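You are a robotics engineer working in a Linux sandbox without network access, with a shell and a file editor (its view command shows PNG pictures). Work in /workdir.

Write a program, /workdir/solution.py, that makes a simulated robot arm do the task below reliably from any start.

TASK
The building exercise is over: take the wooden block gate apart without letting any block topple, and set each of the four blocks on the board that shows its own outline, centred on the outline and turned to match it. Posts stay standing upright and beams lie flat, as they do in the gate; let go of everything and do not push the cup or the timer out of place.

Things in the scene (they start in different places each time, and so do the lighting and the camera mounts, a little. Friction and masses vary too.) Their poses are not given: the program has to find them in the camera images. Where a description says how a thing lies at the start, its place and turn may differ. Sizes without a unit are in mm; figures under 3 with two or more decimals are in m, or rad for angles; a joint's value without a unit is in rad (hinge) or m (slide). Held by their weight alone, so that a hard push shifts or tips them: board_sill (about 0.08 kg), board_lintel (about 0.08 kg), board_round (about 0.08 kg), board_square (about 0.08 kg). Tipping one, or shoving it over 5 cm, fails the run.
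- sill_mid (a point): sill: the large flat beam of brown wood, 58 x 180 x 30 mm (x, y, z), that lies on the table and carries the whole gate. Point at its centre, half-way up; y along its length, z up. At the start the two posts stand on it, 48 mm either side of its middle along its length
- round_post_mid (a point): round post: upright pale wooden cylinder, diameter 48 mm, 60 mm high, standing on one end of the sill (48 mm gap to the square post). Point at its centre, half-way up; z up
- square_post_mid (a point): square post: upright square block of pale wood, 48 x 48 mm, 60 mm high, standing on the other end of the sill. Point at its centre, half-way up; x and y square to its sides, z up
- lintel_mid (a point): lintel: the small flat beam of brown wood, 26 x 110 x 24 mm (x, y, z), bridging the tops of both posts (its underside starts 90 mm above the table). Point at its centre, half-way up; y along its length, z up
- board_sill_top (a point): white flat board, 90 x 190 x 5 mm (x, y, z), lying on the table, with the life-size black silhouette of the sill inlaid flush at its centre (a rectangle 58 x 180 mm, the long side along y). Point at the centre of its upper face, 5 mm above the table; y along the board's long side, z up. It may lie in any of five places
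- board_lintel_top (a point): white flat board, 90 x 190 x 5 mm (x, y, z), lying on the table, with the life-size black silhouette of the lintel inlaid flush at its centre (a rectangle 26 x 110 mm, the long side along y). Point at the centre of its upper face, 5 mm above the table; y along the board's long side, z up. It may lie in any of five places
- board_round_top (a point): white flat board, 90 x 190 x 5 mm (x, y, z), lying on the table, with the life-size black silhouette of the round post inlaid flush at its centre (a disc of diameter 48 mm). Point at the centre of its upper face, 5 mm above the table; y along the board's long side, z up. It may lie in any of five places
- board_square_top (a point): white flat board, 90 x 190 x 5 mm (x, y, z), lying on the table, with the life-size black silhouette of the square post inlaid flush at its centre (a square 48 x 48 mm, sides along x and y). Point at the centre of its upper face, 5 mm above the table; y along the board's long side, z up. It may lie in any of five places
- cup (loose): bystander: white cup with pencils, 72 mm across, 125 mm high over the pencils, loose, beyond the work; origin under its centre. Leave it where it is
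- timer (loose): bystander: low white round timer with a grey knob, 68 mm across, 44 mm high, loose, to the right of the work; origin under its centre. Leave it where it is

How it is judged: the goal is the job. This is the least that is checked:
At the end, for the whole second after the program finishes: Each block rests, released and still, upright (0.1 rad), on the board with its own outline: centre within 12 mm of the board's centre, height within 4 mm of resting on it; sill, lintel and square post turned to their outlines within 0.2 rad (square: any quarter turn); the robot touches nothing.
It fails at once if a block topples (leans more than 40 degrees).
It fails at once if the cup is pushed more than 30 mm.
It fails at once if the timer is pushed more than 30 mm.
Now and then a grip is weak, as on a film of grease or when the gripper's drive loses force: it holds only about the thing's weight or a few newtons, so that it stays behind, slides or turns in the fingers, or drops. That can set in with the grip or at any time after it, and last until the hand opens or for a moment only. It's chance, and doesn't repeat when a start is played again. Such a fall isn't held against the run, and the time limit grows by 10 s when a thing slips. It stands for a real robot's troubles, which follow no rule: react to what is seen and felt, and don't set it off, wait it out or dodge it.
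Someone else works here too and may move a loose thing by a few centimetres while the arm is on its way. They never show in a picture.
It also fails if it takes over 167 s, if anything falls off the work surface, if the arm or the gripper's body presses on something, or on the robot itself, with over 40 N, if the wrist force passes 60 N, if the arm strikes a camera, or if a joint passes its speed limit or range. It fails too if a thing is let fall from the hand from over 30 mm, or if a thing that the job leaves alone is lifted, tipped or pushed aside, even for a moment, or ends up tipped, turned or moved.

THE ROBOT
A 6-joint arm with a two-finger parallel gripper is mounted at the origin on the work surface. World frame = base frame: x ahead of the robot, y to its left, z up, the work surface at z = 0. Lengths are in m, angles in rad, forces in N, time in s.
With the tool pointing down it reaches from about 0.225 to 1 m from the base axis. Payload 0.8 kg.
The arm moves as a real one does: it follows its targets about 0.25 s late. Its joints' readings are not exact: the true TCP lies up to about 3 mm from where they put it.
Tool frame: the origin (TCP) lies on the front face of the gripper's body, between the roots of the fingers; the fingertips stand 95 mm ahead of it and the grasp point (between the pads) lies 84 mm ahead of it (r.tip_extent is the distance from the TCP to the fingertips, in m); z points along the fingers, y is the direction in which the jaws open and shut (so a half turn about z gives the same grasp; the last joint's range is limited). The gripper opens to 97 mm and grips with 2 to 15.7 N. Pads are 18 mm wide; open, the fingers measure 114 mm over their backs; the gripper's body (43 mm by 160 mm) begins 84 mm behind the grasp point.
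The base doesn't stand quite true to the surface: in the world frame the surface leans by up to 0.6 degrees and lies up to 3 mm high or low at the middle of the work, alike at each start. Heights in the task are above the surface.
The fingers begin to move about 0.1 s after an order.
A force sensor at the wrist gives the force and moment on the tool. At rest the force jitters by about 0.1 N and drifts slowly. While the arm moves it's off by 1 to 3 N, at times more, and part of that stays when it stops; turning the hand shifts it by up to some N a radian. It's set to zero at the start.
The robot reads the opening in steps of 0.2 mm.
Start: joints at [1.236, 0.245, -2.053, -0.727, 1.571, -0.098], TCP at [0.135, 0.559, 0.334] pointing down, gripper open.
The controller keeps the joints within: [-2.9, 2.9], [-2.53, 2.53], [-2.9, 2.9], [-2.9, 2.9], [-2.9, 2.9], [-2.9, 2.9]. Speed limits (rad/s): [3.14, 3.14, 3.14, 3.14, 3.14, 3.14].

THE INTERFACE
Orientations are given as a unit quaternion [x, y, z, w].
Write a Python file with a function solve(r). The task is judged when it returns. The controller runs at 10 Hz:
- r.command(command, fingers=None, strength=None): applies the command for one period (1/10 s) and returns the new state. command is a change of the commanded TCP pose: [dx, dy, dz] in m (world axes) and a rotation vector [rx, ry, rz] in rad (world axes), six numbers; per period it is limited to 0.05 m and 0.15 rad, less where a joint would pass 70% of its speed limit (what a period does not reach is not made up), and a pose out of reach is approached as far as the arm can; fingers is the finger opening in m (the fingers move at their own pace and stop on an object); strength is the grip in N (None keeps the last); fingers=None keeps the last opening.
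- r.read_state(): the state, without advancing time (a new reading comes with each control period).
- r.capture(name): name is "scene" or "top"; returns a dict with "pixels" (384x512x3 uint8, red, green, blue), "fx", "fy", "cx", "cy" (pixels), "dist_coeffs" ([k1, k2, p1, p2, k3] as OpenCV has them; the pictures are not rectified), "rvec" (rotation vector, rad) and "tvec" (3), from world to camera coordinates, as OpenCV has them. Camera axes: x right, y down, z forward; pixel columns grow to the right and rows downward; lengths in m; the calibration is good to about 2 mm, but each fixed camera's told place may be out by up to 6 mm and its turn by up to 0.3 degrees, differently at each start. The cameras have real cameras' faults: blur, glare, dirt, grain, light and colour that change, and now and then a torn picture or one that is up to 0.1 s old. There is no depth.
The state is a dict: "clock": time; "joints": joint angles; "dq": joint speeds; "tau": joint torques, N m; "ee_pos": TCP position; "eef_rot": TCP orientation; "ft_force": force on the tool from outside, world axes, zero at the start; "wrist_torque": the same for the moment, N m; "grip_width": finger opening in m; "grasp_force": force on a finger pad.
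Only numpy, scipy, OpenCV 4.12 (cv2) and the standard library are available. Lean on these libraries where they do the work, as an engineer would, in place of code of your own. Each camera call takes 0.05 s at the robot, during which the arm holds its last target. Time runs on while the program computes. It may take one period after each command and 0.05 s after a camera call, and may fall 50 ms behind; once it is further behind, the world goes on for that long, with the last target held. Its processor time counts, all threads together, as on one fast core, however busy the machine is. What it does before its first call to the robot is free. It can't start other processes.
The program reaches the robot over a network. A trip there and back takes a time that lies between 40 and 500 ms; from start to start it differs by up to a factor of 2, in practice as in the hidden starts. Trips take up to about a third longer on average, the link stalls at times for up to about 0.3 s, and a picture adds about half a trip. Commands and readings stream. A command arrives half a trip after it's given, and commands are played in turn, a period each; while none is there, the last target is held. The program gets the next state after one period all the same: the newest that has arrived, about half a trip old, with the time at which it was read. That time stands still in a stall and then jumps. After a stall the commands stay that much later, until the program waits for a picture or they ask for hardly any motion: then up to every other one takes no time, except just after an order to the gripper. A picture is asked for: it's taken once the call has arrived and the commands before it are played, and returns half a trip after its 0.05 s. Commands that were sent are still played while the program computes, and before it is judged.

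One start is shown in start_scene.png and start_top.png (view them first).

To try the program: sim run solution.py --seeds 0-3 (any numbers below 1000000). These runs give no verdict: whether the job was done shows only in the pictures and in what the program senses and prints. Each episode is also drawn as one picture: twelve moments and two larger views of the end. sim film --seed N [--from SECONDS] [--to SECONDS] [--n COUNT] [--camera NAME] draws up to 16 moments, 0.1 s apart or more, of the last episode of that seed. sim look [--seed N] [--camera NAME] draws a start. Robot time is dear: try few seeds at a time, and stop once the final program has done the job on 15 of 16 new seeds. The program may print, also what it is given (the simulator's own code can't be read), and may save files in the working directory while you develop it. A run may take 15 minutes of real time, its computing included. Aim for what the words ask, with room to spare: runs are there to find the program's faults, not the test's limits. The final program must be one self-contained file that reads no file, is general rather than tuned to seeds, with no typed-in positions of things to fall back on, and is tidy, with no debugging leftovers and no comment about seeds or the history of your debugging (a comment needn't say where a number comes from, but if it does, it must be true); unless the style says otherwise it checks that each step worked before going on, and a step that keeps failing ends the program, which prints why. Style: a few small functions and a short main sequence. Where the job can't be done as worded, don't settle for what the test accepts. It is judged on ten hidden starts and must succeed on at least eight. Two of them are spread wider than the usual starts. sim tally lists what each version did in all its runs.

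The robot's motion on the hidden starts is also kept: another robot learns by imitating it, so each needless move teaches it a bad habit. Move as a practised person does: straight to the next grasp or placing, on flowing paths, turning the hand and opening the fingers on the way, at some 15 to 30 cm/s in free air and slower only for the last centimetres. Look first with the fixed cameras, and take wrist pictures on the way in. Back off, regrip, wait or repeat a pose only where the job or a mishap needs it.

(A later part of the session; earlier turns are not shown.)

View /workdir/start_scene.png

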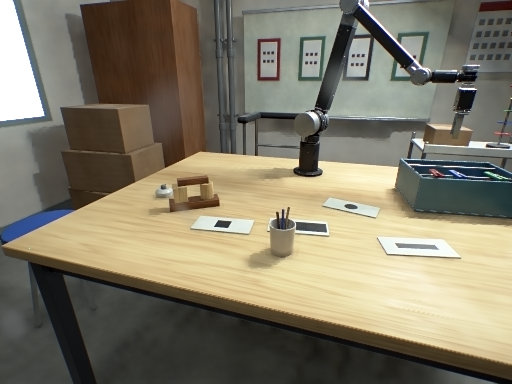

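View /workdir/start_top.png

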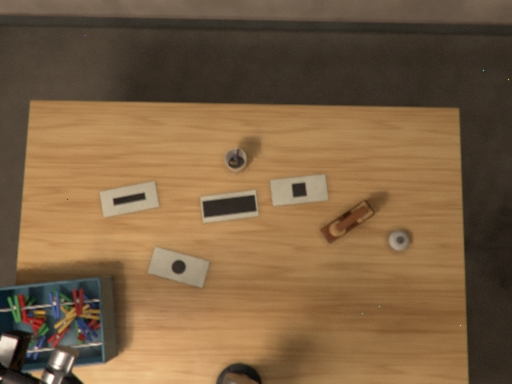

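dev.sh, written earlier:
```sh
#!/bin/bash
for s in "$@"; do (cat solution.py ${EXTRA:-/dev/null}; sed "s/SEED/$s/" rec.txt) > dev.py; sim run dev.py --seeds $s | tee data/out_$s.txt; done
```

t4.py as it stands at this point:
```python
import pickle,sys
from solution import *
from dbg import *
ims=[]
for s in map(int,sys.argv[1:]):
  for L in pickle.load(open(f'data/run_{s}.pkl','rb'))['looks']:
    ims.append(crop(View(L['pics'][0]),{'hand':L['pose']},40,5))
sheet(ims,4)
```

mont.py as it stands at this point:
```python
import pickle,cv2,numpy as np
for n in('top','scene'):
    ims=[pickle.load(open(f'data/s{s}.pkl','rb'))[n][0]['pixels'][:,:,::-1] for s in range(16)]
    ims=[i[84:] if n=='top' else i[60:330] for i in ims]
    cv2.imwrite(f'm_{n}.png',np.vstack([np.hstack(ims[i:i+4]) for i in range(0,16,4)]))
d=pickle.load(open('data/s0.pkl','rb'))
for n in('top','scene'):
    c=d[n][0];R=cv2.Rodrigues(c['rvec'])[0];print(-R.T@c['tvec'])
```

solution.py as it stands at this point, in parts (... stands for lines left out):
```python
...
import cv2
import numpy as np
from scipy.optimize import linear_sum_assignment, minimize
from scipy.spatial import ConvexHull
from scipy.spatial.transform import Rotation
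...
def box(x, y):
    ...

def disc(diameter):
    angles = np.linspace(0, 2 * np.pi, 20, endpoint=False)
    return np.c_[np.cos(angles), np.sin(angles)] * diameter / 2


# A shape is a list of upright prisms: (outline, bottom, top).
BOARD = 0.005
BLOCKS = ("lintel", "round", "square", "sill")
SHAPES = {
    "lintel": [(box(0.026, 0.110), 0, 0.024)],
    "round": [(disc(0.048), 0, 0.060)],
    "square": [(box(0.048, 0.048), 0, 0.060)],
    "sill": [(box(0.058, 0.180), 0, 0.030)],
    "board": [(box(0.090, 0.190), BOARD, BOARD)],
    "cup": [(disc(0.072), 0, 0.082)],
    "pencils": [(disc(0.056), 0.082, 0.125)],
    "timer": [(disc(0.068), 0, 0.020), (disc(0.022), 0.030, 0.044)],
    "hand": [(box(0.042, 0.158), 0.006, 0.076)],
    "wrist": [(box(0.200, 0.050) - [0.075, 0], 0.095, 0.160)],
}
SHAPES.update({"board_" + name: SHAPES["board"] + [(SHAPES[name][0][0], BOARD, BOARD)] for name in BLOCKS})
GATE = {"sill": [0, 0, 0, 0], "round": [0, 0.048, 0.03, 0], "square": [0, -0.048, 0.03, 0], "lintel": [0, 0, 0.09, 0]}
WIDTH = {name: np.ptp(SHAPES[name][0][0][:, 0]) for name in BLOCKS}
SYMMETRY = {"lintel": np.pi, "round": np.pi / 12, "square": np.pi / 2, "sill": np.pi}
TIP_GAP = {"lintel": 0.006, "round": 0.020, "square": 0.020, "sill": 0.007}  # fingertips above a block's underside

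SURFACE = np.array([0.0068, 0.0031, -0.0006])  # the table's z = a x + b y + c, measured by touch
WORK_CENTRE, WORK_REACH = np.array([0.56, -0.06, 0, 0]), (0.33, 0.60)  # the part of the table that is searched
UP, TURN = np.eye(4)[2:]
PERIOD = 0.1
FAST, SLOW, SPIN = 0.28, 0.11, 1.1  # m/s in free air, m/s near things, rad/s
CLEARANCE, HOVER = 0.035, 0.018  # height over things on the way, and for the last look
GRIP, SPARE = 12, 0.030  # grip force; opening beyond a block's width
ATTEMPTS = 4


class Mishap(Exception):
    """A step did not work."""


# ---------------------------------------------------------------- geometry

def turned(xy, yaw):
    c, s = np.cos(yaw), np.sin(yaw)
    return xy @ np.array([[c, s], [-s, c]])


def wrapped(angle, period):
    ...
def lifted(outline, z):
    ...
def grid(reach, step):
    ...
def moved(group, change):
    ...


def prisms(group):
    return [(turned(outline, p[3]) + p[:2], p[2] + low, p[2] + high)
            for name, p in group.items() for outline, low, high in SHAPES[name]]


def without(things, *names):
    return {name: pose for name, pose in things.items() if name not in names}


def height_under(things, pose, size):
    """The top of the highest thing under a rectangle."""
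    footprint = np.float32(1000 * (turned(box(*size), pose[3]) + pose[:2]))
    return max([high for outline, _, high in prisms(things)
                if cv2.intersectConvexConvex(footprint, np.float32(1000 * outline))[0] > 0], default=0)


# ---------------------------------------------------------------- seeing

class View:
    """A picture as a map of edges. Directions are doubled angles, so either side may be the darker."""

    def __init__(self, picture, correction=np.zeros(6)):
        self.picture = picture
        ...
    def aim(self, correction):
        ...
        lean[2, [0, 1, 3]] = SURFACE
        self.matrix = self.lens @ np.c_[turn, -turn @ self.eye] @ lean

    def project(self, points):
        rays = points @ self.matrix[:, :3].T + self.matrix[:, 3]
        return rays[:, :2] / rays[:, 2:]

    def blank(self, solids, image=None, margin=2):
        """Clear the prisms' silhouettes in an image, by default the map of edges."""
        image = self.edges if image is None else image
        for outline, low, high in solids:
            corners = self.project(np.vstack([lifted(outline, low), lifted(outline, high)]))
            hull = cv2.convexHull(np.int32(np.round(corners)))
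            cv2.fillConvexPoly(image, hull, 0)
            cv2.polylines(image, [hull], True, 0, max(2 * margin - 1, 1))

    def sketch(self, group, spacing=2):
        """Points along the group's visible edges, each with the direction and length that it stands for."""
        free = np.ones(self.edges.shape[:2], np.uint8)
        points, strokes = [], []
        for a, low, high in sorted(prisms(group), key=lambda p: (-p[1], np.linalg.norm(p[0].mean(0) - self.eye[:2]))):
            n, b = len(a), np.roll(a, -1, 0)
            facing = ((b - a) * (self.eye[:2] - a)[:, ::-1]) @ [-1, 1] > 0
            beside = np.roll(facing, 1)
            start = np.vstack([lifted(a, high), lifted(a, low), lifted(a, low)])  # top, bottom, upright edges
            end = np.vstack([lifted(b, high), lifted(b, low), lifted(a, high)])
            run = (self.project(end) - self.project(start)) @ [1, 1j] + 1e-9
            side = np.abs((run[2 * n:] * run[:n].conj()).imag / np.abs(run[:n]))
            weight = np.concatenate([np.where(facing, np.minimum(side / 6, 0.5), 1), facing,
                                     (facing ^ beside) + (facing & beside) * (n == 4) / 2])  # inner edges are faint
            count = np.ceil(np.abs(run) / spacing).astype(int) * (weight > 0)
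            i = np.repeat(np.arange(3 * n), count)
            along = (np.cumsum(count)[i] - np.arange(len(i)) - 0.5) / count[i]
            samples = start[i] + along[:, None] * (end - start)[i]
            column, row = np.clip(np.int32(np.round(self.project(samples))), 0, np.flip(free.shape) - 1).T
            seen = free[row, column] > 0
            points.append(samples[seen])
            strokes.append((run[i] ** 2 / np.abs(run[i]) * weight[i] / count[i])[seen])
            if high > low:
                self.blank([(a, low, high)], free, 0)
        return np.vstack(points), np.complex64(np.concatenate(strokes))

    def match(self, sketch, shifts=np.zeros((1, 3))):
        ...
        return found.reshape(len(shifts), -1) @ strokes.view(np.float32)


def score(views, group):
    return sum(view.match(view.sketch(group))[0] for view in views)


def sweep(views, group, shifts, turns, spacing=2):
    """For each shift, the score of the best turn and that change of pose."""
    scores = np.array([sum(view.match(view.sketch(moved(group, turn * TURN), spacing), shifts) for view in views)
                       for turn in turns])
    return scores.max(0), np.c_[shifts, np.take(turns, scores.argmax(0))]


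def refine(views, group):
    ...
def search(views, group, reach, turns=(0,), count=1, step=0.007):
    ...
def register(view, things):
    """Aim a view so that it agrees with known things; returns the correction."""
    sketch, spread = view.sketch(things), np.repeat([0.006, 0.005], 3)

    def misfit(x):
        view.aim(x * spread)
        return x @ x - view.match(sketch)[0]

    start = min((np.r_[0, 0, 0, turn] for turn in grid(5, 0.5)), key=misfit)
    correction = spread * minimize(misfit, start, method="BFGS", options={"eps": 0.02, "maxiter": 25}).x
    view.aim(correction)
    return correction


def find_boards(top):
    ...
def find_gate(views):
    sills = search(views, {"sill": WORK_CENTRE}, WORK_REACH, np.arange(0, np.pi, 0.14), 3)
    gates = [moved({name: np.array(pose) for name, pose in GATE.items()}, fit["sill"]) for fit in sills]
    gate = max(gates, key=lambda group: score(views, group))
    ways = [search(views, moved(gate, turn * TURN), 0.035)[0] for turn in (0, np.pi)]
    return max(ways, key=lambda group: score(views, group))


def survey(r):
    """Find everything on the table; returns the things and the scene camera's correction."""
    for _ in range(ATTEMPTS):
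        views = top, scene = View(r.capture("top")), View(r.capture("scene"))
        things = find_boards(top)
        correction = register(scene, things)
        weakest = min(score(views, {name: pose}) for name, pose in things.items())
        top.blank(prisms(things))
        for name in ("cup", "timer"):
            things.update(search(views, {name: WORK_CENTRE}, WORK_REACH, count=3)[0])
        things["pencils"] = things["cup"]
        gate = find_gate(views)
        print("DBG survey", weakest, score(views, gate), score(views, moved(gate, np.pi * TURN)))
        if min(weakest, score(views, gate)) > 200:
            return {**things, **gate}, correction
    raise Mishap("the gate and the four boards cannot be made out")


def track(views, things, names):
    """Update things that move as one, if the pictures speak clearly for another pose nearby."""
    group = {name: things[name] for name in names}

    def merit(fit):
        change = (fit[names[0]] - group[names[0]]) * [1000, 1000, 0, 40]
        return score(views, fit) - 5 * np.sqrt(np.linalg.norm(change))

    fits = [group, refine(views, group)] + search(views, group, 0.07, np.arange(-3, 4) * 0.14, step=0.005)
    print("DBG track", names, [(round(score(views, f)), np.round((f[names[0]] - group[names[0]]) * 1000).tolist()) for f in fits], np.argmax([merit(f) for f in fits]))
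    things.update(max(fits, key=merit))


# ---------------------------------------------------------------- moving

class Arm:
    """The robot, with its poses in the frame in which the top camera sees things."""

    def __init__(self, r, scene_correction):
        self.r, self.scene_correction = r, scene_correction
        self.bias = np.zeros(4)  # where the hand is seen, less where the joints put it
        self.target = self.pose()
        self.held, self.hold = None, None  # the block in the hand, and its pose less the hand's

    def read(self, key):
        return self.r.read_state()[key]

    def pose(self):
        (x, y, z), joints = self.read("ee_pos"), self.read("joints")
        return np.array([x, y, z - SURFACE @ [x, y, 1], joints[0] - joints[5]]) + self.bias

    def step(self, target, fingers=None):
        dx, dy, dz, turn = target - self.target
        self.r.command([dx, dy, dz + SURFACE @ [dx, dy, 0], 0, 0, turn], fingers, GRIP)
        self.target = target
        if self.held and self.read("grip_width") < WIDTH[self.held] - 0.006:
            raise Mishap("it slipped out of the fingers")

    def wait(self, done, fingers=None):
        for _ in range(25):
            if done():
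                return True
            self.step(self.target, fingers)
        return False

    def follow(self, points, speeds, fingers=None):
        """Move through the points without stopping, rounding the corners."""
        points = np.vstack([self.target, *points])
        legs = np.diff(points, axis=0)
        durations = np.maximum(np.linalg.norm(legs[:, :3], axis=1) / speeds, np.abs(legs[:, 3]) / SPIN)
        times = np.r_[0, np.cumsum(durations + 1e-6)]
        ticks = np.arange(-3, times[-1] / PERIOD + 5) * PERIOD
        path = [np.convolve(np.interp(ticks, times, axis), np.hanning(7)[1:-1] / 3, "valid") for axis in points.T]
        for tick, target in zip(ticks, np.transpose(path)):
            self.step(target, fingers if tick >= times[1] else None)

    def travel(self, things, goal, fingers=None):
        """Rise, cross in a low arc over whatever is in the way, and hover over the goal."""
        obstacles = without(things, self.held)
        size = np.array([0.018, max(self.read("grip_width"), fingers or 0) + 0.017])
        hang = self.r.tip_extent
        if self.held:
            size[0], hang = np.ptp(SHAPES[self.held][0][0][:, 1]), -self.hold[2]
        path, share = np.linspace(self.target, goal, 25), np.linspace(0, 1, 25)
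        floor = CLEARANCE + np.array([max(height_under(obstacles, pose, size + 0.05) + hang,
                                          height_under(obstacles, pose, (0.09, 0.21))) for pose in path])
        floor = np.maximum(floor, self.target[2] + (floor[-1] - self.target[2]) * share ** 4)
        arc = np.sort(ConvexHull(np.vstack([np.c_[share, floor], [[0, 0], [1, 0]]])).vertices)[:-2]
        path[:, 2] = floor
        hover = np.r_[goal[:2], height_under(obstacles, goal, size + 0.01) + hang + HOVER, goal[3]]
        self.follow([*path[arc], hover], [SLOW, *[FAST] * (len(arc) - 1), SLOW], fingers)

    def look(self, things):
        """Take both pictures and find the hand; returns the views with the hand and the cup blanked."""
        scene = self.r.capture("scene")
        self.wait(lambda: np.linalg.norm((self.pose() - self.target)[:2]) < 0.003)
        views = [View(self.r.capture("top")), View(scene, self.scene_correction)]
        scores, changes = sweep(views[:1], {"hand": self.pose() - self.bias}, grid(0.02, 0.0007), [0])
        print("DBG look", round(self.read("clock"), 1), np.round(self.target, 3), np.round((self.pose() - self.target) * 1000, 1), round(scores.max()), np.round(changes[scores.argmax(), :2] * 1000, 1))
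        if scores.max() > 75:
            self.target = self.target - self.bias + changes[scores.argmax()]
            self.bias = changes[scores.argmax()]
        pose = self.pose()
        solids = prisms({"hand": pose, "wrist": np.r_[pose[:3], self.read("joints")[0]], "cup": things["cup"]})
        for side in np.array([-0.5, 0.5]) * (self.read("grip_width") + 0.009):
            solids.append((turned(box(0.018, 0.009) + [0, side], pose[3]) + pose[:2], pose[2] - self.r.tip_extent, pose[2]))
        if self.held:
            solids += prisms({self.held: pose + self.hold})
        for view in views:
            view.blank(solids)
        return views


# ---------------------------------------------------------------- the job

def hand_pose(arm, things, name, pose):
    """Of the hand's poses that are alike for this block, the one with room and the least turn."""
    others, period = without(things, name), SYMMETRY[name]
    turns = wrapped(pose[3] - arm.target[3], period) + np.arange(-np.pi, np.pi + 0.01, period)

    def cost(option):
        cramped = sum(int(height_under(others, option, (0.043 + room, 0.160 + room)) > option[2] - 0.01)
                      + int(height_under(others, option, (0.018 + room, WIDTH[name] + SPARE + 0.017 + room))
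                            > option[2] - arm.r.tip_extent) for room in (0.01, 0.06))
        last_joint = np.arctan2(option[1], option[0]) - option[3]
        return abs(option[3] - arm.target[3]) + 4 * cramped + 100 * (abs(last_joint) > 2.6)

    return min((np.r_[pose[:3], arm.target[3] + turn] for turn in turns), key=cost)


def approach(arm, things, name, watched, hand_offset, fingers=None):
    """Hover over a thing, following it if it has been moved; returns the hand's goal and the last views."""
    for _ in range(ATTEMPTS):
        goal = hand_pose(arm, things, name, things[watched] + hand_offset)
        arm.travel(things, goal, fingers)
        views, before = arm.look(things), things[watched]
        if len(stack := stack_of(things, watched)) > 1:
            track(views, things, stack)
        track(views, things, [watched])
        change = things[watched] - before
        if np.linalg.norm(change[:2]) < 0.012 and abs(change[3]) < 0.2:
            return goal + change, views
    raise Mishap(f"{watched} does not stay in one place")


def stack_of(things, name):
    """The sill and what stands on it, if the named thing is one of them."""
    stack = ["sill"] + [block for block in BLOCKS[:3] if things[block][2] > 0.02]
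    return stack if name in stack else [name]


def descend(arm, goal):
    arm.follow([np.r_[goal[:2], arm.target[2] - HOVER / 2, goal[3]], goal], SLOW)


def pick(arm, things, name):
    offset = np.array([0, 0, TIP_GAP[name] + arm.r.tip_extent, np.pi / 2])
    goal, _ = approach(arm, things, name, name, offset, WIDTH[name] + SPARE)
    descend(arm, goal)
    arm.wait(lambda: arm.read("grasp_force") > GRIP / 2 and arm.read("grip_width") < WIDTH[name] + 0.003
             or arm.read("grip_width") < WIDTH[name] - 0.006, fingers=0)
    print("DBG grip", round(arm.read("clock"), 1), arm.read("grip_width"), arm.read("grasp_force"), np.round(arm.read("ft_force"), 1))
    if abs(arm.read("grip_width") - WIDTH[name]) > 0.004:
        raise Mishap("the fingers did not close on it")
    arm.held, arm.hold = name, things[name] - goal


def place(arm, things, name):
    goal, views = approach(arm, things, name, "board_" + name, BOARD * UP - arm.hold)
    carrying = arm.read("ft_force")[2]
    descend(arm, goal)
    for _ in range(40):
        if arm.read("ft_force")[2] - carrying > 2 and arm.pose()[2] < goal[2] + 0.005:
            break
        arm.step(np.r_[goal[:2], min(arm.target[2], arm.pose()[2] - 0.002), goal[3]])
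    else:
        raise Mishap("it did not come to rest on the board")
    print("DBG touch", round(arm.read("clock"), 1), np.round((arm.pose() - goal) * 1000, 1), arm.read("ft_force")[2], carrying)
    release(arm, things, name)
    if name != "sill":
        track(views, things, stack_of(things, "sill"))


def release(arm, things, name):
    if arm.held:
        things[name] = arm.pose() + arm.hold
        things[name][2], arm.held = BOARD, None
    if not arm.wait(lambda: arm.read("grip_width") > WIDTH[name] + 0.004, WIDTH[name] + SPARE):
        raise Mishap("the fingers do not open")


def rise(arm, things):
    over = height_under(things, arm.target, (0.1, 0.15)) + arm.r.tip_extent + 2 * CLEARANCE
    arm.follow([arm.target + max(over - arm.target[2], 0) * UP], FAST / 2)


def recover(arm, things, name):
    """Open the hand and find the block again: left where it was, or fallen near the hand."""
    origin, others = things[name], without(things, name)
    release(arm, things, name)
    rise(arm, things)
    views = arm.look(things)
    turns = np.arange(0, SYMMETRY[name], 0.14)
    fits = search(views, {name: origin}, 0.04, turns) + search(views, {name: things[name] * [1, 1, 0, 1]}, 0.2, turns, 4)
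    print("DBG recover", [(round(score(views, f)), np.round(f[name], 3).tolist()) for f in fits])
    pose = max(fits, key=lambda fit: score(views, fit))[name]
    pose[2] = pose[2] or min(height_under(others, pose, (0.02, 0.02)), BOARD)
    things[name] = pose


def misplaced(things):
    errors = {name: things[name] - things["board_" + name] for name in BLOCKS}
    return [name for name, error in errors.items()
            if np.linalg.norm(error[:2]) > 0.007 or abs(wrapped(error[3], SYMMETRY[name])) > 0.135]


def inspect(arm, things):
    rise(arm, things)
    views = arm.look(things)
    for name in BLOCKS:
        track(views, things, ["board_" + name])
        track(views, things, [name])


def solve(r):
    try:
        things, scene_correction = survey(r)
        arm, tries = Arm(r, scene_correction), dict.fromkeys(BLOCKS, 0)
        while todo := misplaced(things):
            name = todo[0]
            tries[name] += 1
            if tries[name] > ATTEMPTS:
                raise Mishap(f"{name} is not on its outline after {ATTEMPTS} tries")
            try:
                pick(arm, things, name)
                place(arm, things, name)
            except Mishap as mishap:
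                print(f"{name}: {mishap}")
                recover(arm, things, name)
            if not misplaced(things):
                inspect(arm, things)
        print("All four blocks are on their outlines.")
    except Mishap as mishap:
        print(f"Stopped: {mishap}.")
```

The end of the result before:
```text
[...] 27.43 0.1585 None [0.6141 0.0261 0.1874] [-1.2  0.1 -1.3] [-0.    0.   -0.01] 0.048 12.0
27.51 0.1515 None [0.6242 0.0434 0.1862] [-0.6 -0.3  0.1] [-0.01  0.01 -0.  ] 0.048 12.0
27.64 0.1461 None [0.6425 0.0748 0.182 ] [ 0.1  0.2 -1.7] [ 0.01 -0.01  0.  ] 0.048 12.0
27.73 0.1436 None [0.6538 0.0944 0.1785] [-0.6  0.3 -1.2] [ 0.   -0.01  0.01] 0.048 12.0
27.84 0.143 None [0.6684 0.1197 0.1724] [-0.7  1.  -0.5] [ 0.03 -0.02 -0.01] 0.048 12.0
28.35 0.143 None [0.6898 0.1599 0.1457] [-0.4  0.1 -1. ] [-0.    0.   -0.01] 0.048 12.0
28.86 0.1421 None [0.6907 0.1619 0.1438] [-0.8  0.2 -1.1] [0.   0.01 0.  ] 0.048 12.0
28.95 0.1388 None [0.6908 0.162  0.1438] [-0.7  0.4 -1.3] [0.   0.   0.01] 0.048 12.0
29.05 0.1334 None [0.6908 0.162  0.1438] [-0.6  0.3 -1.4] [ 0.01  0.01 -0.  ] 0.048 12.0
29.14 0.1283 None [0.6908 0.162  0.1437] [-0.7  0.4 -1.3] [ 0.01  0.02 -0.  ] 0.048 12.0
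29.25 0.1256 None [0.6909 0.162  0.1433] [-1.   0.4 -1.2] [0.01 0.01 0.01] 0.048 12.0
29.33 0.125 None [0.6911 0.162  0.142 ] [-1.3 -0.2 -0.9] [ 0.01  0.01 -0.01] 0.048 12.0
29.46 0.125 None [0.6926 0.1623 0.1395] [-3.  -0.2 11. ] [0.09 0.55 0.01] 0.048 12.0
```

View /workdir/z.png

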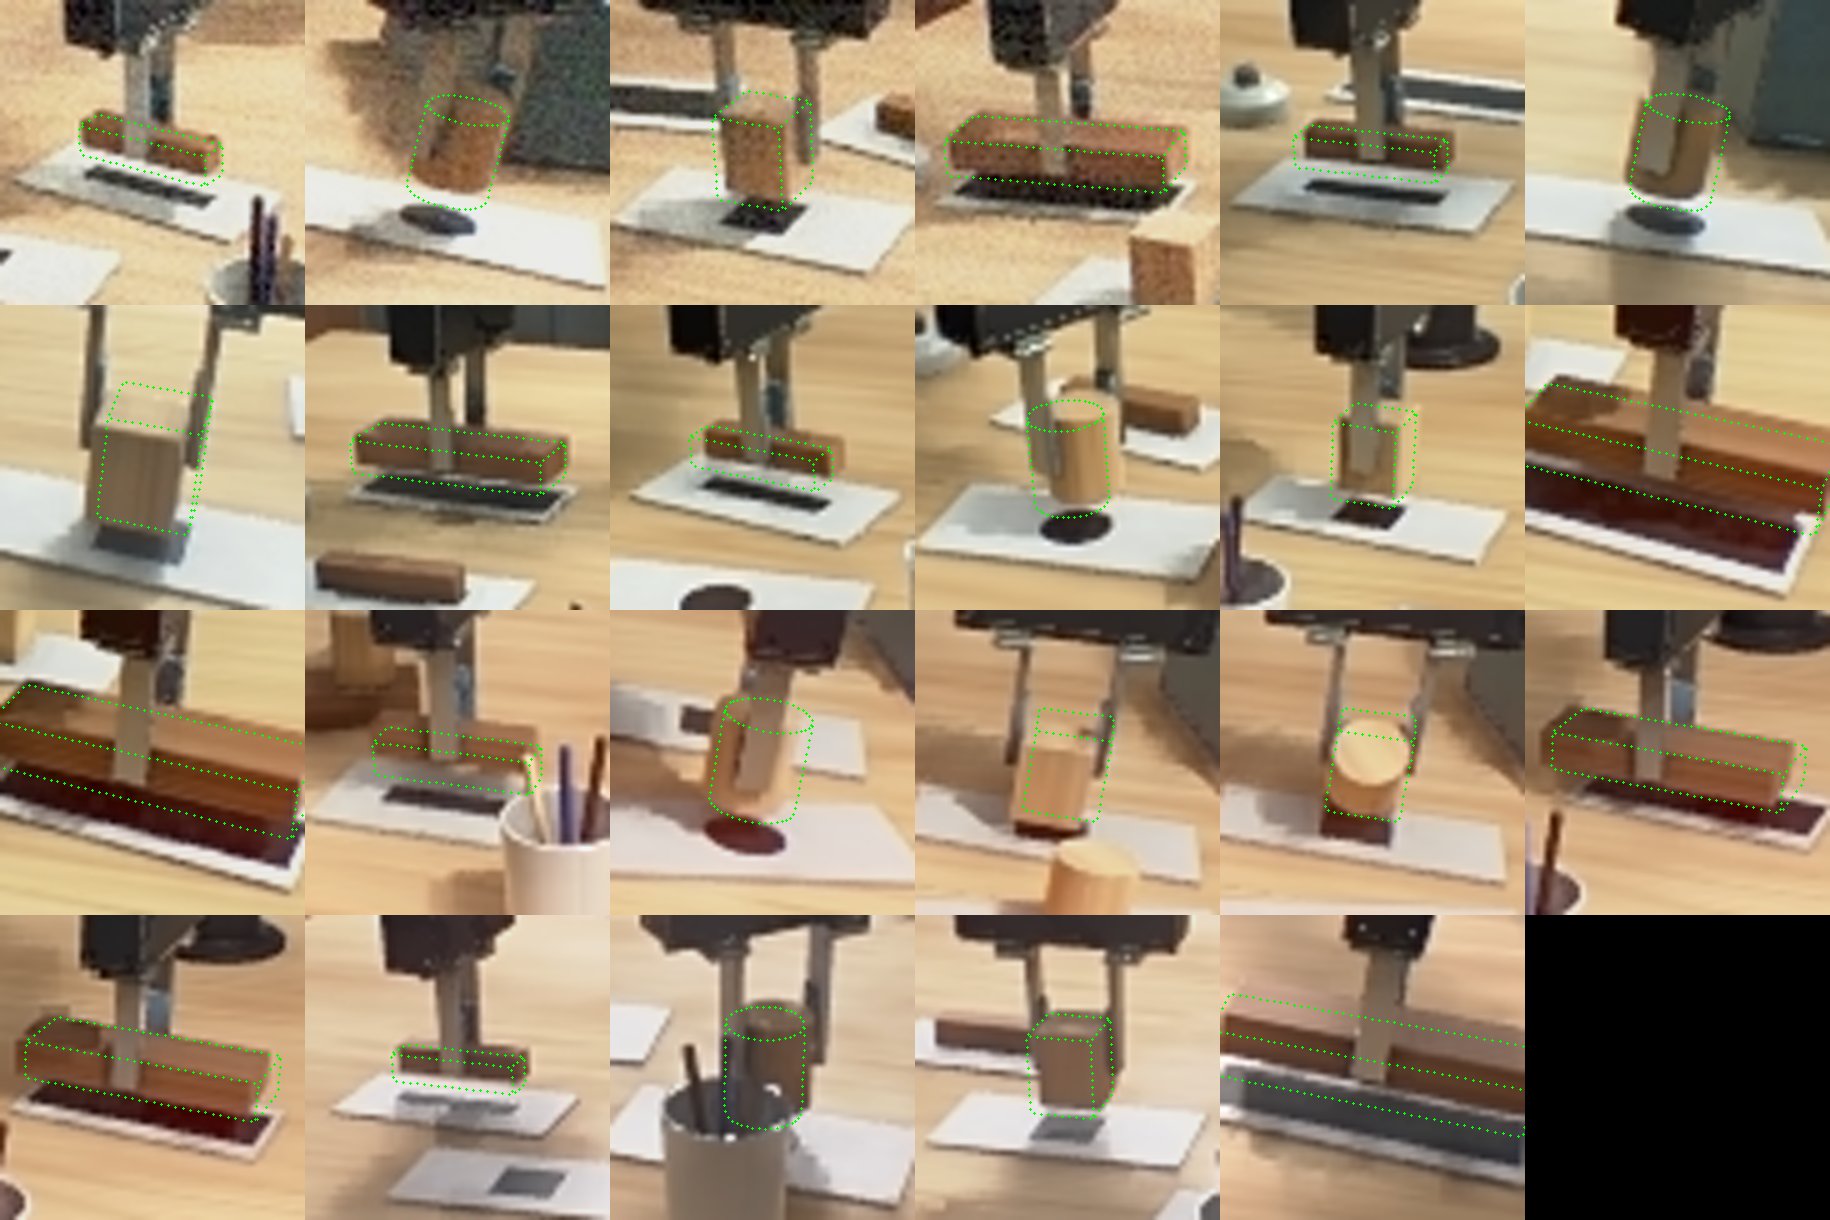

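```bash
cd /workdir; cat > weak.py <<'E'
import pickle,sys,numpy as np
for s in sys.argv[1:]:
    d=pickle.load(open(f'data/run_{s}.pkl','rb'));f=1;on=False;ev=[]
    for c,ff,st in d['log']:
        if ff is not None: f=ff
        if f>0:
            if any(g<9 for t,g,w in ev): print(s,'grip at',ev[0][0],'weak:',' '.join(f'{t}:{g}/{w}' for t,g,w in ev if g<9))
            on=False;ev=[]
        elif st['grasp_force']>.5: on=True
        if on: ev.append((round(st['clock'],1),round(st['grasp_force'],1),round(st['grip_width']*1e3)))
E
python3 weak.py 0 1 2 3 4
cat > t6.py <<'E'
import pickle,sys,time
from solution import *
np.set_printoptions(precision=1,suppress=True,linewidth=220)
runs=[pickle.load(open(f'data/run_{s}.pkl','rb')) for s in range(5)]
V=[[(View(L['pics'][0]),L['pose']-L['bias'],L['bias']) for L in r['looks']] for r in runs]
A=[x for v in V for x in v]
for d in (.034,.037,.04,.043,.046):
    row=[]
    for h in (.145,.15,.155,.16,.165,.17,.175):
        SHAPES['t']=[(disc(d),h,h)];row.append(np.mean([score([v],{'t':p+b}) for v,p,b in A]))
    print(d,np.array(row))
g=grid(.02,.0007)
def test(shape):
    SHAPES['t']=shape;res=[];sc=[]
    for v in V:
        B=[];M=[]
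        for x,p,b in v:
            s,c=sweep([x],{'t':p},g,[0]);B+=list(c[s.argmax(),:2]*1e3);sc.append(s.max())
            M+=[[1,0,p[0],-p[1]],[0,1,p[1],p[0]]]
        M=np.array(M);res+=list(B-M@np.linalg.lstsq(M,B,rcond=None)[0])
    return np.round([np.std(res),np.abs(res).max(),np.mean(sc),np.min(sc)],2).tolist()
for lo,hi in ((0.006,.076),(.003,.073),(.01,.08)):
  body=(box(.042,.158),lo,hi)
  print(lo,test([body]),test([body,(disc(.04),.16,.16)]),test([body,(disc(.04),.1,.16)]),test([body,(disc(.04),.1,.16),(box(.042,.147),hi,hi)]))
E
OMP_NUM_THREADS=1 python3 t6.py
cat > t7.py <<'E'
import pickle,sys,time
from solution import *
np.set_printoptions(precision=1,suppress=True,linewidth=220)
for s in range(16):
    d=pickle.load(open(f'data/s{s}.pkl','rb'));top,view=View(d['top'][0]),View(d['scene'][0])
    things=find_boards(top)
    t2=find_boards(View(d['top'][1]))
    sketch, spread = view.sketch(things), np.repeat([0.006, 0.005], 3)
    def misfit(x):
        view.aim(x * spread)
        return x @ x - view.match(sketch)[0]
    start = min((np.r_[0, 0, 0, turn] for turn in grid(5, 0.5)), key=misfit)
    out=[]
    for m,o in (('BFGS',{"eps": 0.02, "maxiter": 25}),('Powell',{}),('Nelder-Mead',dict(initial_simplex=start+np.eye(7,6),xatol=.05,fatol=.5))):
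        t=time.time();r=minimize(misfit,start,method=m,options=o);out.append((round(-r.fun),r.nfev,round(time.time()-t,2)))
    print(s,out,r.x,max(np.abs(things[n]-t2[n])[:2].max() for n in things).round(4))
E
OMP_NUM_THREADS=1 python3 t7.py
```

```text
1 grip at 25.9 weak: 26.1:4.0/48 26.2:2.3/48 26.3:2.3/48 26.4:2.3/48 26.5:2.3/48 26.6:2.3/48 26.7:2.3/48
3 grip at 26.1 weak: 26.3:6.7/48 26.3:2.7/48 26.4:2.6/48 26.6:2.6/48 26.7:2.6/48 26.8:2.6/48
3 grip at 40.0 weak: 40.1:4.6/48 40.2:3.7/48 40.4:3.7/48 40.5:3.7/48 40.5:3.7/48
3 grip at 49.2 weak: 49.2:1.2/59
4 grip at 26.0 weak: 30.9:5.8/48 31.0:5.8/48 31.1:5.8/48 31.2:5.8/48 31.3:5.8/48
0.034 [26.5 26.8 26.  24.1 21.3 17.9 14.4]
0.037 [30.  30.8 29.9 27.2 23.5 19.4 15.2]
0.04 [29.6 30.6 29.8 27.4 23.8 19.8 15.8]
0.043 [25.  25.5 24.9 23.3 20.9 18.1 15.2]
0.046 [17.5 17.1 16.5 15.9 15.  14.  12.7]
0.006 [1.11, 4.28, 124.12, 91.25] [0.74, 3.43, 153.31, 108.55] [0.74, 2.13, 147.04, 97.48] [0.59, 1.96, 246.9, 167.69]
0.003 [1.21, 4.28, 124.18, 91.25] [0.79, 2.96, 151.98, 107.51] [0.75, 2.36, 146.07, 96.92] [0.57, 1.99, 245.86, 167.26]
0.01 [1.14, 4.59, 123.83, 90.78] [0.64, 2.48, 154.58, 109.46] [0.73, 2.2, 148.23, 97.98] [0.59, 2.26, 248.77, 169.17]
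0 [(710, 569, 0.04), (713, 842, 0.05), (720, 142, 0.01)] [ 1.3  0.7  0.4  1.3  0.5 -1.2] 0.0002
1 [(969, 466, 0.03), (958, 1188, 0.06), (994, 156, 0.01)] [-1.3  1.6  0.4 -0.4 -0.7 -0.6] 0.0003
2 [(1002, 417, 0.03), (988, 566, 0.03), (1019, 180, 0.01)] [ 1.7  0.1  0.7 -0.4  0.4 -0.9] 0.0005
3 [(836, 418, 0.03), (841, 814, 0.04), (844, 110, 0.01)] [ 0.2 -0.1  0.1 -0.6  0.8  0.2] 0.0002
4 [(838, 435, 0.03), (846, 383, 0.02), (852, 163, 0.01)] [-0.7 -0.8  0.2  1.1 -1.  -1.1] 0.0002
5 [(807, 373, 0.03), (815, 672, 0.04), (821, 143, 0.01)] [-0.7 -0.7 -0.4  0.2 -1.6 -0.3] 0.0002
6 [(771, 466, 0.03), (776, 399, 0.02), (779, 149, 0.01)] [-0.6 -0.8 -0.3 -0.4 -0.2  0.3] 0.0005
7 [(1031, 537, 0.04), (1029, 443, 0.02), (1033, 119, 0.01)] [-0.3  0.1 -0.   0.3  1.2 -0.1] 0.0002
8 [(739, 298, 0.02), (741, 606, 0.03), (744, 118, 0.01)] [-0.3 -0.  -0.  -0.8  0.5  1.3] 0.0
9 [(973, 491, 0.03), (1019, 789, 0.04), (1021, 171, 0.01)] [ 1.9  0.2  0.3 -0.3  0.  -1. ] 0.0
10 [(1157, 467, 0.03), (1161, 561, 0.03), (1159, 98, 0.01)] [ 0.   0.2  0.1 -0.6  0.7 -0.4] 0.0
11 [(921, 312, 0.02), (920, 430, 0.02), (925, 148, 0.01)] [-0.7 -0.2 -0.  -0.2 -0.9  0.2] 0.0003
12 [(1205, 464, 0.03), (1210, 677, 0.04), (1211, 91, 0.01)] [ 0.3 -0.   0.  -1.1 -0.8  0.6] 0.0
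13 [(969, 467, 0.03), (1017, 912, 0.05), (1023, 142, 0.01)] [ 1.9 -0.   0.3 -0.2 -0.4  0.4] 0.0005
14 [(896, 411, 0.03), (903, 502, 0.03), (905, 134, 0.01)] [-0.3  0.1  0.4 -0.1 -0.5 -0.6] 0.0005
15 [(1011, 353, 0.02), (1012, 477, 0.02), (1016, 117, 0.01)] [ 0.1  0.5  0.1 -0.9 -0.2 -0.2] 0.0004
```

```bash
cd /workdir; cp solution.py v1.py; cat > edit.py <<'E'
s=open('v1.py').read()
def rep(a,b):
    global s
    assert s.count(a)==1,a
    s=s.replace(a,b)
rep('''    "pencils": [(disc(0.056), 0.082, 0.125)],\n''','')
rep('''[(box(0.042, 0.158), 0.006, 0.076)],''','''[(box(0.042, 0.158), 0.006, 0.076), (box(0.042, 0.147), 0.076, 0.076), (disc(0.039), 0.10, 0.155)],''')
rep('''0.095, 0.160)],\n''','''0.095, 0.155)],\n    "link": [(box(0.080, 0.160), -0.04, 0.04)],\n''')
rep('''BOARD = 0.005\n''','''BOARD, PENCILS = 0.005, 0.043  # a board's thickness; the pencils' height over the cup\n''')
rep('''TIP_GAP = {"lintel": 0.006, "round": 0.020, "square": 0.020, "sill": 0.007}  # fingertips above a block's underside''',
'''DEPTH = {"lintel": 0.018, "round": 0.030, "square": 0.030, "sill": 0.023}  # of the fingertips below a block's top''')
rep('''CLEARANCE, HOVER = 0.035, 0.018  # height over things on the way, and for the last look''','''CLEARANCE = 0.045  # over things on the way''')
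rep('''    """A step did not work."""\n''','''    """A step did not work."""\n\n\nclass WeakGrip(Mishap):\n    """The grip gave way before the block was clear of its place."""\n''')
rep('''    return max([high for outline, _, high in prisms(things)
                if''','''    return max([high + PENCILS * (name == "cup") for name in things for outline, _, high in prisms({name: things[name]})
                if''')
rep('''def without(things, *names):
    return {name: pose for name, pose in things.items() if name not in names}
''','''def only(things, names):
    return {name: things[name] for name in names}
''')
rep('''# ---------------------------------------------------------------- seeing''','''def pile(things, name):
    """The names of the things that are stacked with the named one, lowest first."""
    def over(upper, lower):
        return height_under(only(things, [lower]), things[upper], (0.002, 0.002)) > 0

    names = sorted(things, key=lambda other: things[other][2])
    base = next(other for other in names if over(name, other))
    return [other for other in names if over(other, base)]


# ---------------------------------------------------------------- seeing''')
rep('''    correction = spread * minimize(misfit, start, method="BFGS", options={"eps": 0.02, "maxiter": 25}).x
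''','''    options = {"initial_simplex": start + np.eye(7, 6), "xatol": 0.05, "fatol": 0.5}
    correction = spread * minimize(misfit, start, method="Nelder-Mead", options=options).x
''')
rep('''def sweep(views''','''def clarity(views, group):
    """The share of a group's edges, of those not blanked, that show in the pictures; 1 if hardly any could."""
    exposed = 0
    for view in views:
        points, strokes = view.sketch(group)
        exposed += np.abs(strokes)[view.edges[view.pixels(points)].any(1)].sum()
    return score(views, group) / exposed if exposed > 40 else 1


def sweep(views''')
rep('''    def blank(self''','''    def pixels(self, points):
        return tuple(np.clip(np.int32(np.round(self.project(points)))[:, ::-1], 0, np.array(self.edges.shape[:2]) - 1).T)

    def blank(self''')
rep('''            column, row = np.clip(np.int32(np.round(self.project(samples))), 0, np.flip(free.shape) - 1).T
            seen = free[row, column] > 0
''','''            seen = free[self.pixels(samples)] > 0
''')
s=s[:s.index('def survey(r)')]+'''def survey(r):
    """Find everything on the table; returns the things and the scene camera's correction."""
    for _ in range(ATTEMPTS):
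        views = top, scene = View(r.capture("top")), View(r.capture("scene"))
        things = find_boards(top)
        correction = register(scene, things)
        faintest = min(clarity([top], {name: pose}) for name, pose in things.items())
        top.blank(prisms(things))
        for name in ("cup", "timer"):
            things.update(search(views, {name: WORK_CENTRE}, WORK_REACH, count=3)[0])
        scene.blank(prisms(only(things, ["cup"])))
        gate = find_gate(views)
        print("DBG survey", np.round([faintest, clarity([top], gate), clarity([scene], gate), score(views, gate), score(views, moved(gate, np.pi * TURN))], 2))
        if min(faintest, clarity([top], gate), clarity([scene], gate)) > CLEAR:
            return {**things, **gate}, correction
    raise Mishap("the gate and the four boards cannot be made out")


def track(views, things, names):
    """Update things that move as one, if the pictures speak clearly for another pose nearby."""
    group = only(things, names)

    def merit(fit):
        change = np.linalg.norm((fit[names[0]] - group[names[0]]) * [1000, 1000, 0, 40])
        return score(views, fit) * (0.95 if change else 1) - 4 * np.sqrt(change)

    fits = [group, refine(views, group)] + search(views, group, 0.06, np.arange(-3, 4) * 0.14, step=0.005)
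    if np.argmax([merit(f) for f in fits]): print("DBG track", names, [(round(score(views, f)), np.round((f[names[0]] - group[names[0]]) * 1000).tolist()) for f in fits], np.argmax([merit(f) for f in fits]))
    things.update(max(fits, key=merit))


def review(views, things):
    """Track everything that stands on the table, together with what it carries."""
    for name in [name for name, pose in things.items() if pose[2] == 0]:
        track(views, things, pile(things, name))


def find_block(views, things, name, near):
    """The pose of a stray block, resting upright on one of the things or on the table; None if it is not seen."""
    boards = only(things, ["board_" + block for block in BLOCKS])
    for view in views:
        view.blank(prisms(only(things, set(things) - set(boards) - {"sill"})), margin=1)
        known = np.zeros(view.edges.shape[:2], np.uint8)
        known[view.pixels(view.sketch(things, 1)[0])] = 1
        view.edges[cv2.dilate(known, None) > 0] = 0
    fits = []
    for level in {0, GATE["round"][2], GATE[name][2]}:
        for fit in search(views, {name: np.r_[near[:2], level, near[3]]}, 0.13,
                          np.arange(0, SYMMETRY[name], 0.14), count=3, step=0.005):
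            fit[name][2] = height_under(things, fit[name], 0.5 * np.ptp(SHAPES[name][0][0], axis=0))
            fits.append(refine(views, fit))
    best = max(fits, key=lambda fit: score(views, fit))
    print("DBG find", np.round(near, 3), [(round(score(views, f)), round(float(clarity(views, f)), 2), np.round(f[name], 3).tolist()) for f in fits])
    return best[name] if score(views, best) > 45 and clarity(views, best) > CLEAR else None


# ---------------------------------------------------------------- moving

class Arm:
    """The robot, with its poses in the frame in which the top camera sees things."""

    def __init__(self, r, scene_correction):
        self.r, self.scene_correction = r, scene_correction
        self.bias = np.zeros(4)  # where the hand is seen, less where the joints put it
        self.target = self.pose()
        self.held = self.hold = None  # the block in the hand, and its pose less the hand's
        self.lift_from = None  # the hand's height at the grasp, until the block is clear
        self.views = None

    def read(self, key):
        return self.r.read_state()[key]

    def pose(self):
        (x, y, z), joints = self.read("ee_pos"), self.read("joints")
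        return np.array([x, y, z - SURFACE @ [x, y, 1], joints[0] - joints[5]]) + self.bias

    def step(self, target, fingers=None):
        if self.held:
            self.check_grip()
        dx, dy, dz, turn = target - self.target
        self.r.command([dx, dy, dz + SURFACE @ [dx, dy, 0], 0, 0, turn], fingers, GRIP)
        self.target = target

    def check_grip(self):
        if self.read("grip_width") < WIDTH[self.held] - 0.005:
            raise Mishap("it slipped out of the fingers")
        if self.lift_from and self.target[2] > self.lift_from + 0.025:
            self.lift_from = None
        if self.lift_from and self.read("grasp_force") < 0.6 * GRIP:
            raise WeakGrip("the grip is weak")

    def wait(self, done):
        for _ in range(25):
            if done():
                return True
            self.step(self.target)
        return False

    def follow(self, points, speeds, fingers=None):
        """Move through the points without stopping, rounding the corners; set the fingers after the first."""
        points = np.vstack([self.target, *points])
        legs = np.diff(points, axis=0)
        durations = np.maximum(np.linalg.norm(legs[:, :3], axis=1) / speeds, np.abs(legs[:, 3]) / SPIN)
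        times = np.r_[0, np.cumsum(durations + 1e-6)]
        ticks = np.arange(-3, times[-1] / PERIOD + 5) * PERIOD
        path = [np.convolve(np.interp(ticks, times, axis), np.hanning(7)[1:-1] / 3, "valid") for axis in points.T]
        for tick, target in zip(ticks, np.transpose(path)):
            self.step(target, fingers if tick >= times[1] else None)

    def travel(self, things, goal, gap, fingers=None):
        """Rise, cross in a low arc over whatever is in the way, and hover over the goal."""
        size = np.array([0.018, max(self.read("grip_width"), fingers or 0) + 0.017])
        hang = self.r.tip_extent
        if self.held:
            size[0], hang = np.ptp(SHAPES[self.held][0][0][:, 1]), -self.hold[2]
        path, share = np.linspace(self.target, goal, 25), np.linspace(0, 1, 25)
        floor = CLEARANCE + np.array([max(height_under(things, pose, size + 0.04) + hang,
                                          height_under(things, pose, (0.09, 0.21))) for pose in path])
        path[:, 2] = np.maximum(floor, self.target[2] + (floor[-1] - self.target[2]) * share ** 4)
        arc = np.sort(ConvexHull(np.vstack([np.c_[share, path[:, 2]], [[0, 0], [1, 0]]])).vertices)[:-2]
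        hover = np.r_[goal[:2], height_under(things, goal, size + 0.01) + hang + gap, goal[3]]
        self.follow([*path[arc], hover], [SLOW, *[FAST] * (len(arc) - 1), SLOW], fingers)

    def descend(self, goal):
        self.follow([np.r_[goal[:2], max(self.target[2] - 0.008, goal[2]), goal[3]], goal], SLOW)

    def set_down(self, goal):
        """Lower the held block until the board is felt to carry it."""
        carrying = self.read("ft_force")[2]
        self.descend(goal)
        for _ in range(60):
            load, height = self.read("ft_force")[2] - carrying, self.pose()[2]
            if load > 10:
                self.step(np.r_[goal[:2], height - 0.001, goal[3]])
                self.wait(lambda: self.read("ft_force")[2] - carrying < 10)
                return
            if load > 1.5 and height < goal[2] + 0.003:
                return
            self.step(np.r_[goal[:2], min(self.target[2], height - 0.0025), goal[3]])
        raise Mishap("it did not come to rest on the board")

    def solids(self, pose):
        """Prisms that cover the arm, the hand and its block."""
        swing, lean = self.read("joints")[:2]
        solids = prisms({"hand": pose, "wrist": np.r_[pose[:3], swing]})
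        for side in np.array([-0.5, 0.5]) * (self.read("grip_width") + 0.009):
            finger = turned(box(0.018, 0.009) + [0, side], pose[3]) + pose[:2]
            solids.append((finger, pose[2] - self.r.tip_extent, pose[2]))
        elbow = SHOULDER + UPPER_ARM * np.array([np.sin(lean), np.cos(lean)])
        wrist = [np.linalg.norm(pose[:2]) - 0.14, pose[2] + 0.12]
        for out, z in [*np.linspace(SHOULDER, elbow, 7), *np.linspace(elbow, wrist, 7)]:
            solids += prisms({"link": np.array([out * np.cos(swing), out * np.sin(swing), z, swing])})
        return solids + (prisms({self.held: pose + self.hold}) if self.held else [])

    def find_hand(self, top):
        scores, changes = sweep([top], {"hand": self.pose() - self.bias}, grid(0.022, 0.0007), [0])
        print("DBG look", round(self.read("clock"), 1), np.round(self.target, 3), round(scores.max()), np.round(changes[scores.argmax(), :2] * 1000, 1))
        if scores.max() > 120:
            self.target = self.target - self.bias + changes[scores.argmax()]
            self.bias = changes[scores.argmax()]

    def find_slide(self, scene, pose):
        """Allow for the held block having slid down in the fingers."""
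        slides = np.arange(-0.003, DEPTH[self.held], 0.001)
        scores = scene.match(scene.sketch({self.held: pose + self.hold}), np.outer(slides, -UP[:3]))
        print("DBG slide", round(slides[scores.argmax()] * 1000), round(scores.max()), round(scores[slides < 0.0025].max()))
        if scores.max() > scores[slides < 0.0025].max() + 10:
            self.hold = self.hold - slides[scores.argmax()] * UP

    def look(self, things):
        """Take both pictures, find the hand in them, and blank what the arm and the cup hide."""
        picture, settling = self.r.capture("scene"), self.pose()
        self.wait(lambda: np.linalg.norm((self.pose() - self.target)[:2]) < 0.003)
        self.views = top, scene = View(self.r.capture("top")), View(picture, self.scene_correction)
        settling -= self.bias
        self.find_hand(top)
        scores, changes = sweep([scene], {"hand": settling + self.bias}, np.roll(grid(0.012, 0.001), 1, 1), [0])
        settling += self.bias + changes[scores.argmax()]
        if self.held:
            self.find_slide(scene, settling)
        top.blank(self.solids(self.pose()))
        scene.blank(self.solids(settling) + prisms(only(things, ["cup"])))


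# ---------------------------------------------------------------- the job

def hand_pose(arm, things, name, pose):
    """Of the hand's poses that are alike for this block, the one with room around it and the least turn."""
    others, period = only(things, set(things) - {name}), SYMMETRY[name]
    body, fingers = np.array([0.043, 0.160]), np.array([0.018, WIDTH[name] + SPARE + 0.017])

    def cost(option):
        cramped = sum(height_under(others, option, size + room) > option[2] - below
                      for size, below in ((body, 0.01), (fingers, arm.r.tip_extent)) for room in (0.01, 0.06))
        last_joint = np.arctan2(option[1], option[0]) - option[3]
        return abs(option[3] - arm.target[3]) + 4 * cramped + 100 * (abs(last_joint) > 2.6)

    turns = wrapped(pose[3] - arm.target[3], period) + np.arange(-np.pi, np.pi + 0.01, period)
    return min((np.r_[pose[:3], arm.target[3] + turn] for turn in turns), key=cost)


def approach(arm, things, name, watched, offset, fingers=None):
    """Hover over a thing, following it if someone has moved it; returns the hand's goal below."""
    for _ in range(ATTEMPTS):
        before = things[watched]
        goal = hand_pose(arm, things, name, before + offset)
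        arm.travel(things, goal, DEPTH[name] - 0.003, fingers)
        arm.look(things)
        if len(names := pile(things, watched)) > 1:
            track(arm.views, things, names)
        track(arm.views, things, [watched])
        change = things[watched] - before
        change[3] = wrapped(change[3], SYMMETRY[name])
        if np.linalg.norm(change[:2]) < 0.012 and abs(change[3]) < 0.2:
            return goal + change
    raise Mishap(f"{watched} does not stay in one place")


def grasp(arm, things, name, goal):
    arm.descend(goal)
    arm.step(goal, fingers=0)
    track(arm.views, things, pile(things, "board_" + name))
    track(arm.views, things, ["cup"])
    arm.wait(lambda: arm.read("grip_width") < WIDTH[name] + (0.002 if arm.read("grasp_force") > 0.8 * GRIP else -0.005))
    print("DBG grip", round(arm.read("clock"), 1), round(arm.read("grip_width"), 4), round(arm.read("grasp_force"), 1))
    if abs(arm.read("grip_width") - WIDTH[name]) > 0.004:
        raise Mishap("the fingers did not close on it")
    arm.held, arm.hold, arm.lift_from = name, things.pop(name) - goal, goal[2]


def release(arm, name):
    arm.held = None
    arm.step(arm.target, WIDTH[name] + SPARE)
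    if not arm.wait(lambda: arm.read("grip_width") > WIDTH[name] + 0.002):
        raise Mishap("the fingers do not open")


def place(arm, things, name):
    board = "board_" + name
    goal = approach(arm, things, name, board, BOARD * UP - arm.hold)
    goal[2] = BOARD - arm.hold[2]
    arm.set_down(goal)
    print("DBG touch", round(arm.read("clock"), 1), np.round((arm.pose() - goal) * 1000, 1), round(arm.read("ft_force")[2], 1))
    if "sill" in things:
        arm.step(arm.target, WIDTH[name] + SPARE)
        track(arm.views, things, pile(things, "sill"))
    things[name] = goal + arm.hold
    release(arm, name)


def recover(arm, things, name):
    """Open the hand, move it out of the cameras' way, and find the block again."""
    near = things.pop(name) if name in things else arm.pose() + arm.hold
    near[2] = height_under(things, near, (0.06, 0.06))
    release(arm, name)
    side = np.copysign(0.16 / np.linalg.norm(near[:2]), np.linalg.det([near[:2], arm.target[:2]]))
    for swing in (side, -side):
        arm.travel({**things, name: near}, np.r_[turned(near[:2], swing), 0, arm.target[3]], CLEARANCE)
        arm.look(things)
        review(arm.views, things)
        if (pose := find_block(arm.views, things, name, near)) is not None:
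            things[name] = pose
            return
    raise Mishap(f"{name} is not seen upright near where it was lost")


def in_place(things, name):
    error = things[name] - things["board_" + name]
    return np.linalg.norm(error[:2]) < 0.007 and abs(wrapped(error[3], SYMMETRY[name])) < 0.135


def transfer(arm, things, name):
    """Bring a block to its outline, trying again after a mishap."""
    offset = np.array([0, 0, SHAPES[name][0][2] - DEPTH[name] + arm.r.tip_extent, np.pi / 2])
    grip = None
    for _ in range(ATTEMPTS):
        try:
            if grip is None:
                grip = approach(arm, things, name, name, offset, WIDTH[name] + SPARE)
            grasp(arm, things, name, grip)
            place(arm, things, name)
        except WeakGrip as mishap:
            print(f"{name}: {mishap}")
            things[name] = grip + arm.hold
            release(arm, name)
        except Mishap as mishap:
            print(f"{name}: {mishap}")
            recover(arm, things, name)
            grip = None
        if in_place(things, name):
            return
    raise Mishap(f"{name} is not on its outline after {ATTEMPTS} tries")


def inspect(arm, things):
    """Lift the hand clear and see where the blocks are; returns those that are off their outlines."""
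    arm.follow([arm.target + 0.08 * UP], FAST / 2)
    for _ in range(2):
        arm.look(things)
        review(arm.views, things)
        for name in BLOCKS:
            track(arm.views, things, [name])
        print("DBG final", [(n, round(float(clarity(arm.views, only(things, [n]))), 2), np.round((refine(arm.views, only(things, [n]))[n] - things["board_" + n])[:2] * 1000).tolist()) for n in BLOCKS])
        missing = [name for name in BLOCKS if clarity(arm.views, only(things, [name])) < CLEAR]
        if not missing and all(in_place(things, name) for name in BLOCKS):
            break
    for name in missing:
        recover(arm, things, name)
    return [name for name in BLOCKS if not in_place(things, name)]


def solve(r):
    try:
        things, scene_correction = survey(r)
        arm, todo = Arm(r, scene_correction), BLOCKS
        for _ in range(ATTEMPTS):
            for name in todo:
                transfer(arm, things, name)
            if not (todo := inspect(arm, things)):
                print("All four blocks are seen on their outlines.")
                return
        print("Stopped: still off its outline:", ", ".join(todo))
    except Mishap as mishap:
        print("Stopped:", mishap)
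'''
rep('''UP, TURN =''','''CLEAR = 0.2  # the least share of a thing's edges that must show for it to count as seen
SHOULDER, UPPER_ARM = np.array([0.02, 0.25]), 0.49  # the shoulder's reach and height; the link's length
UP, TURN =''')
open('solution.py','w').write(s)
E
python3 edit.py; ./dev.sh 3 5 6 7; python3 weak.py 3 5 6 7
```

```text
seed 3: stopped at 5.76 s: the program stopped with an error, or used up its computing time (5.76 s, 0.55 s of it while the program computed)
  peaks (forces smoothed over 0.04 s; joint_speed as a share of its limit): {'wrist_N': 0.57, 'joint_speed': 0.32}; upsets: ['board_sill was moved 25 mm at 3.3 s']
  printed:
    Traceback (most recent call last):
      File "/workdir/dev.py", line 609, in solve
        try: _solve(R)
             ~~~~~~^^^
      File "/workdir/dev.py", line 581, in solve
        transfer(arm, things, name)
        ~~~~~~~~^^^^^^^^^^^^^^^^^^^
      File "/workdir/dev.py", line 542, in transfer
        grip = approach(arm, things, name, name, offset, WIDTH[name] + SPARE)
      File "/workdir/dev.py", line 471, in approach
        arm.look(things)
        ~~~~~~~~^^^^^^^^
      File "/workdir/dev.py", line 605, in look
        R.looks.append(dict(things=copy.deepcopy(things), pose=self.pose(), held=self.held, hold=self.hold, corr=self.scene_correction, pics=[x.picture for x in v], state=r.read_state(), bias=self.bias))
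                                                                                                                                                                 ^
    TypeError: 'NoneType' object is not iterable
    DBG survey [  1.16   0.62   1.01 532.58 494.63]
    DBG look 5.7 [ 0.518 -0.331  0.224  1.977] 265 [ 2.1 -2.1]
seed 3 drawn, picture: /workdir/pics/film_23_3.png
1 run
seed 5: stopped at 6.14 s: the program stopped with an error, or used up its computing time (6.14 s, 0.58 s of it while the program computed)
  peaks (forces smoothed over 0.04 s; joint_speed as a share of its limit): {'wrist_N': 0.65, 'joint_speed': 0.28}
  printed:
    Traceback (most recent call last):
      File "/workdir/dev.py", line 609, in solve
        try: _solve(R)
             ~~~~~~^^^
      File "/workdir/dev.py", line 581, in solve
        transfer(arm, things, name)
        ~~~~~~~~^^^^^^^^^^^^^^^^^^^
      File "/workdir/dev.py", line 542, in transfer
        grip = approach(arm, things, name, name, offset, WIDTH[name] + SPARE)
      File "/workdir/dev.py", line 471, in approach
        arm.look(things)
        ~~~~~~~~^^^^^^^^
      File "/workdir/dev.py", line 605, in look
        R.looks.append(dict(things=copy.deepcopy(things), pose=self.pose(), held=self.held, hold=self.hold, corr=self.scene_correction, pics=[x.picture for x in v], state=r.read_state(), bias=self.bias))
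                                                                                                                                                                 ^
    TypeError: 'NoneType' object is not iterable
    DBG survey [  1.28   0.8    0.81 530.61 491.82]
    DBG look 6.0 [ 0.59  -0.154  0.224  1.933] 267 [-2.8  2.8]
seed 5 drawn, picture: /workdir/pics/film_24_5.png
1 run
seed 6: stopped at 6.15 s: the program stopped with an error, or used up its computing time (6.15 s, 0.57 s of it while the program computed)
  peaks (forces smoothed over 0.04 s; joint_speed as a share of its limit): {'wrist_N': 0.6, 'joint_speed': 0.22}
  printed:
    Traceback (most recent call last):
      File "/workdir/dev.py", line 609, in solve
        try: _solve(R)
             ~~~~~~^^^
      File "/workdir/dev.py", line 581, in solve
        transfer(arm, things, name)
        ~~~~~~~~^^^^^^^^^^^^^^^^^^^
      File "/workdir/dev.py", line 542, in transfer
        grip = approach(arm, things, name, name, offset, WIDTH[name] + SPARE)
      File "/workdir/dev.py", line 471, in approach
        arm.look(things)
        ~~~~~~~~^^^^^^^^
      File "/workdir/dev.py", line 605, in look
        R.looks.append(dict(things=copy.deepcopy(things), pose=self.pose(), held=self.held, hold=self.hold, corr=self.scene_correction, pics=[x.picture for x in v], state=r.read_state(), bias=self.bias))
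                                                                                                                                                                 ^
    TypeError: 'NoneType' object is not iterable
    DBG survey [  1.02   0.56   0.88 516.34 368.76]
    DBG look 6.0 [ 0.648 -0.201  0.224  1.469] 222 [-1.4  0.7]
seed 6 drawn, picture: /workdir/pics/film_25_6.png
1 run
seed 7: stopped at 5.61 s: the program stopped with an error, or used up its computing time (5.61 s, 0.57 s of it while the program computed)
  peaks (forces smoothed over 0.04 s; joint_speed as a share of its limit): {'wrist_N': 0.68, 'joint_speed': 0.21}
  printed:
    Traceback (most recent call last):
      File "/workdir/dev.py", line 609, in solve
        try: _solve(R)
             ~~~~~~^^^
      File "/workdir/dev.py", line 581, in solve
        transfer(arm, things, name)
        ~~~~~~~~^^^^^^^^^^^^^^^^^^^
      File "/workdir/dev.py", line 542, in transfer
        grip = approach(arm, things, name, name, offset, WIDTH[name] + SPARE)
      File "/workdir/dev.py", line 471, in approach
        arm.look(things)
        ~~~~~~~~^^^^^^^^
      File "/workdir/dev.py", line 605, in look
        R.looks.append(dict(things=copy.deepcopy(things), pose=self.pose(), held=self.held, hold=self.hold, corr=self.scene_correction, pics=[x.picture for x in v], state=r.read_state(), bias=self.bias))
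                                                                                                                                                                 ^
    TypeError: 'NoneType' object is not iterable
    DBG survey [  1.26   0.78   0.88 465.89 388.72]
    DBG look 5.5 [ 0.56  -0.091  0.224  0.539] 290 [-0.7  0. ]
seed 7 drawn, picture: /workdir/pics/film_26_7.png
1 run
```

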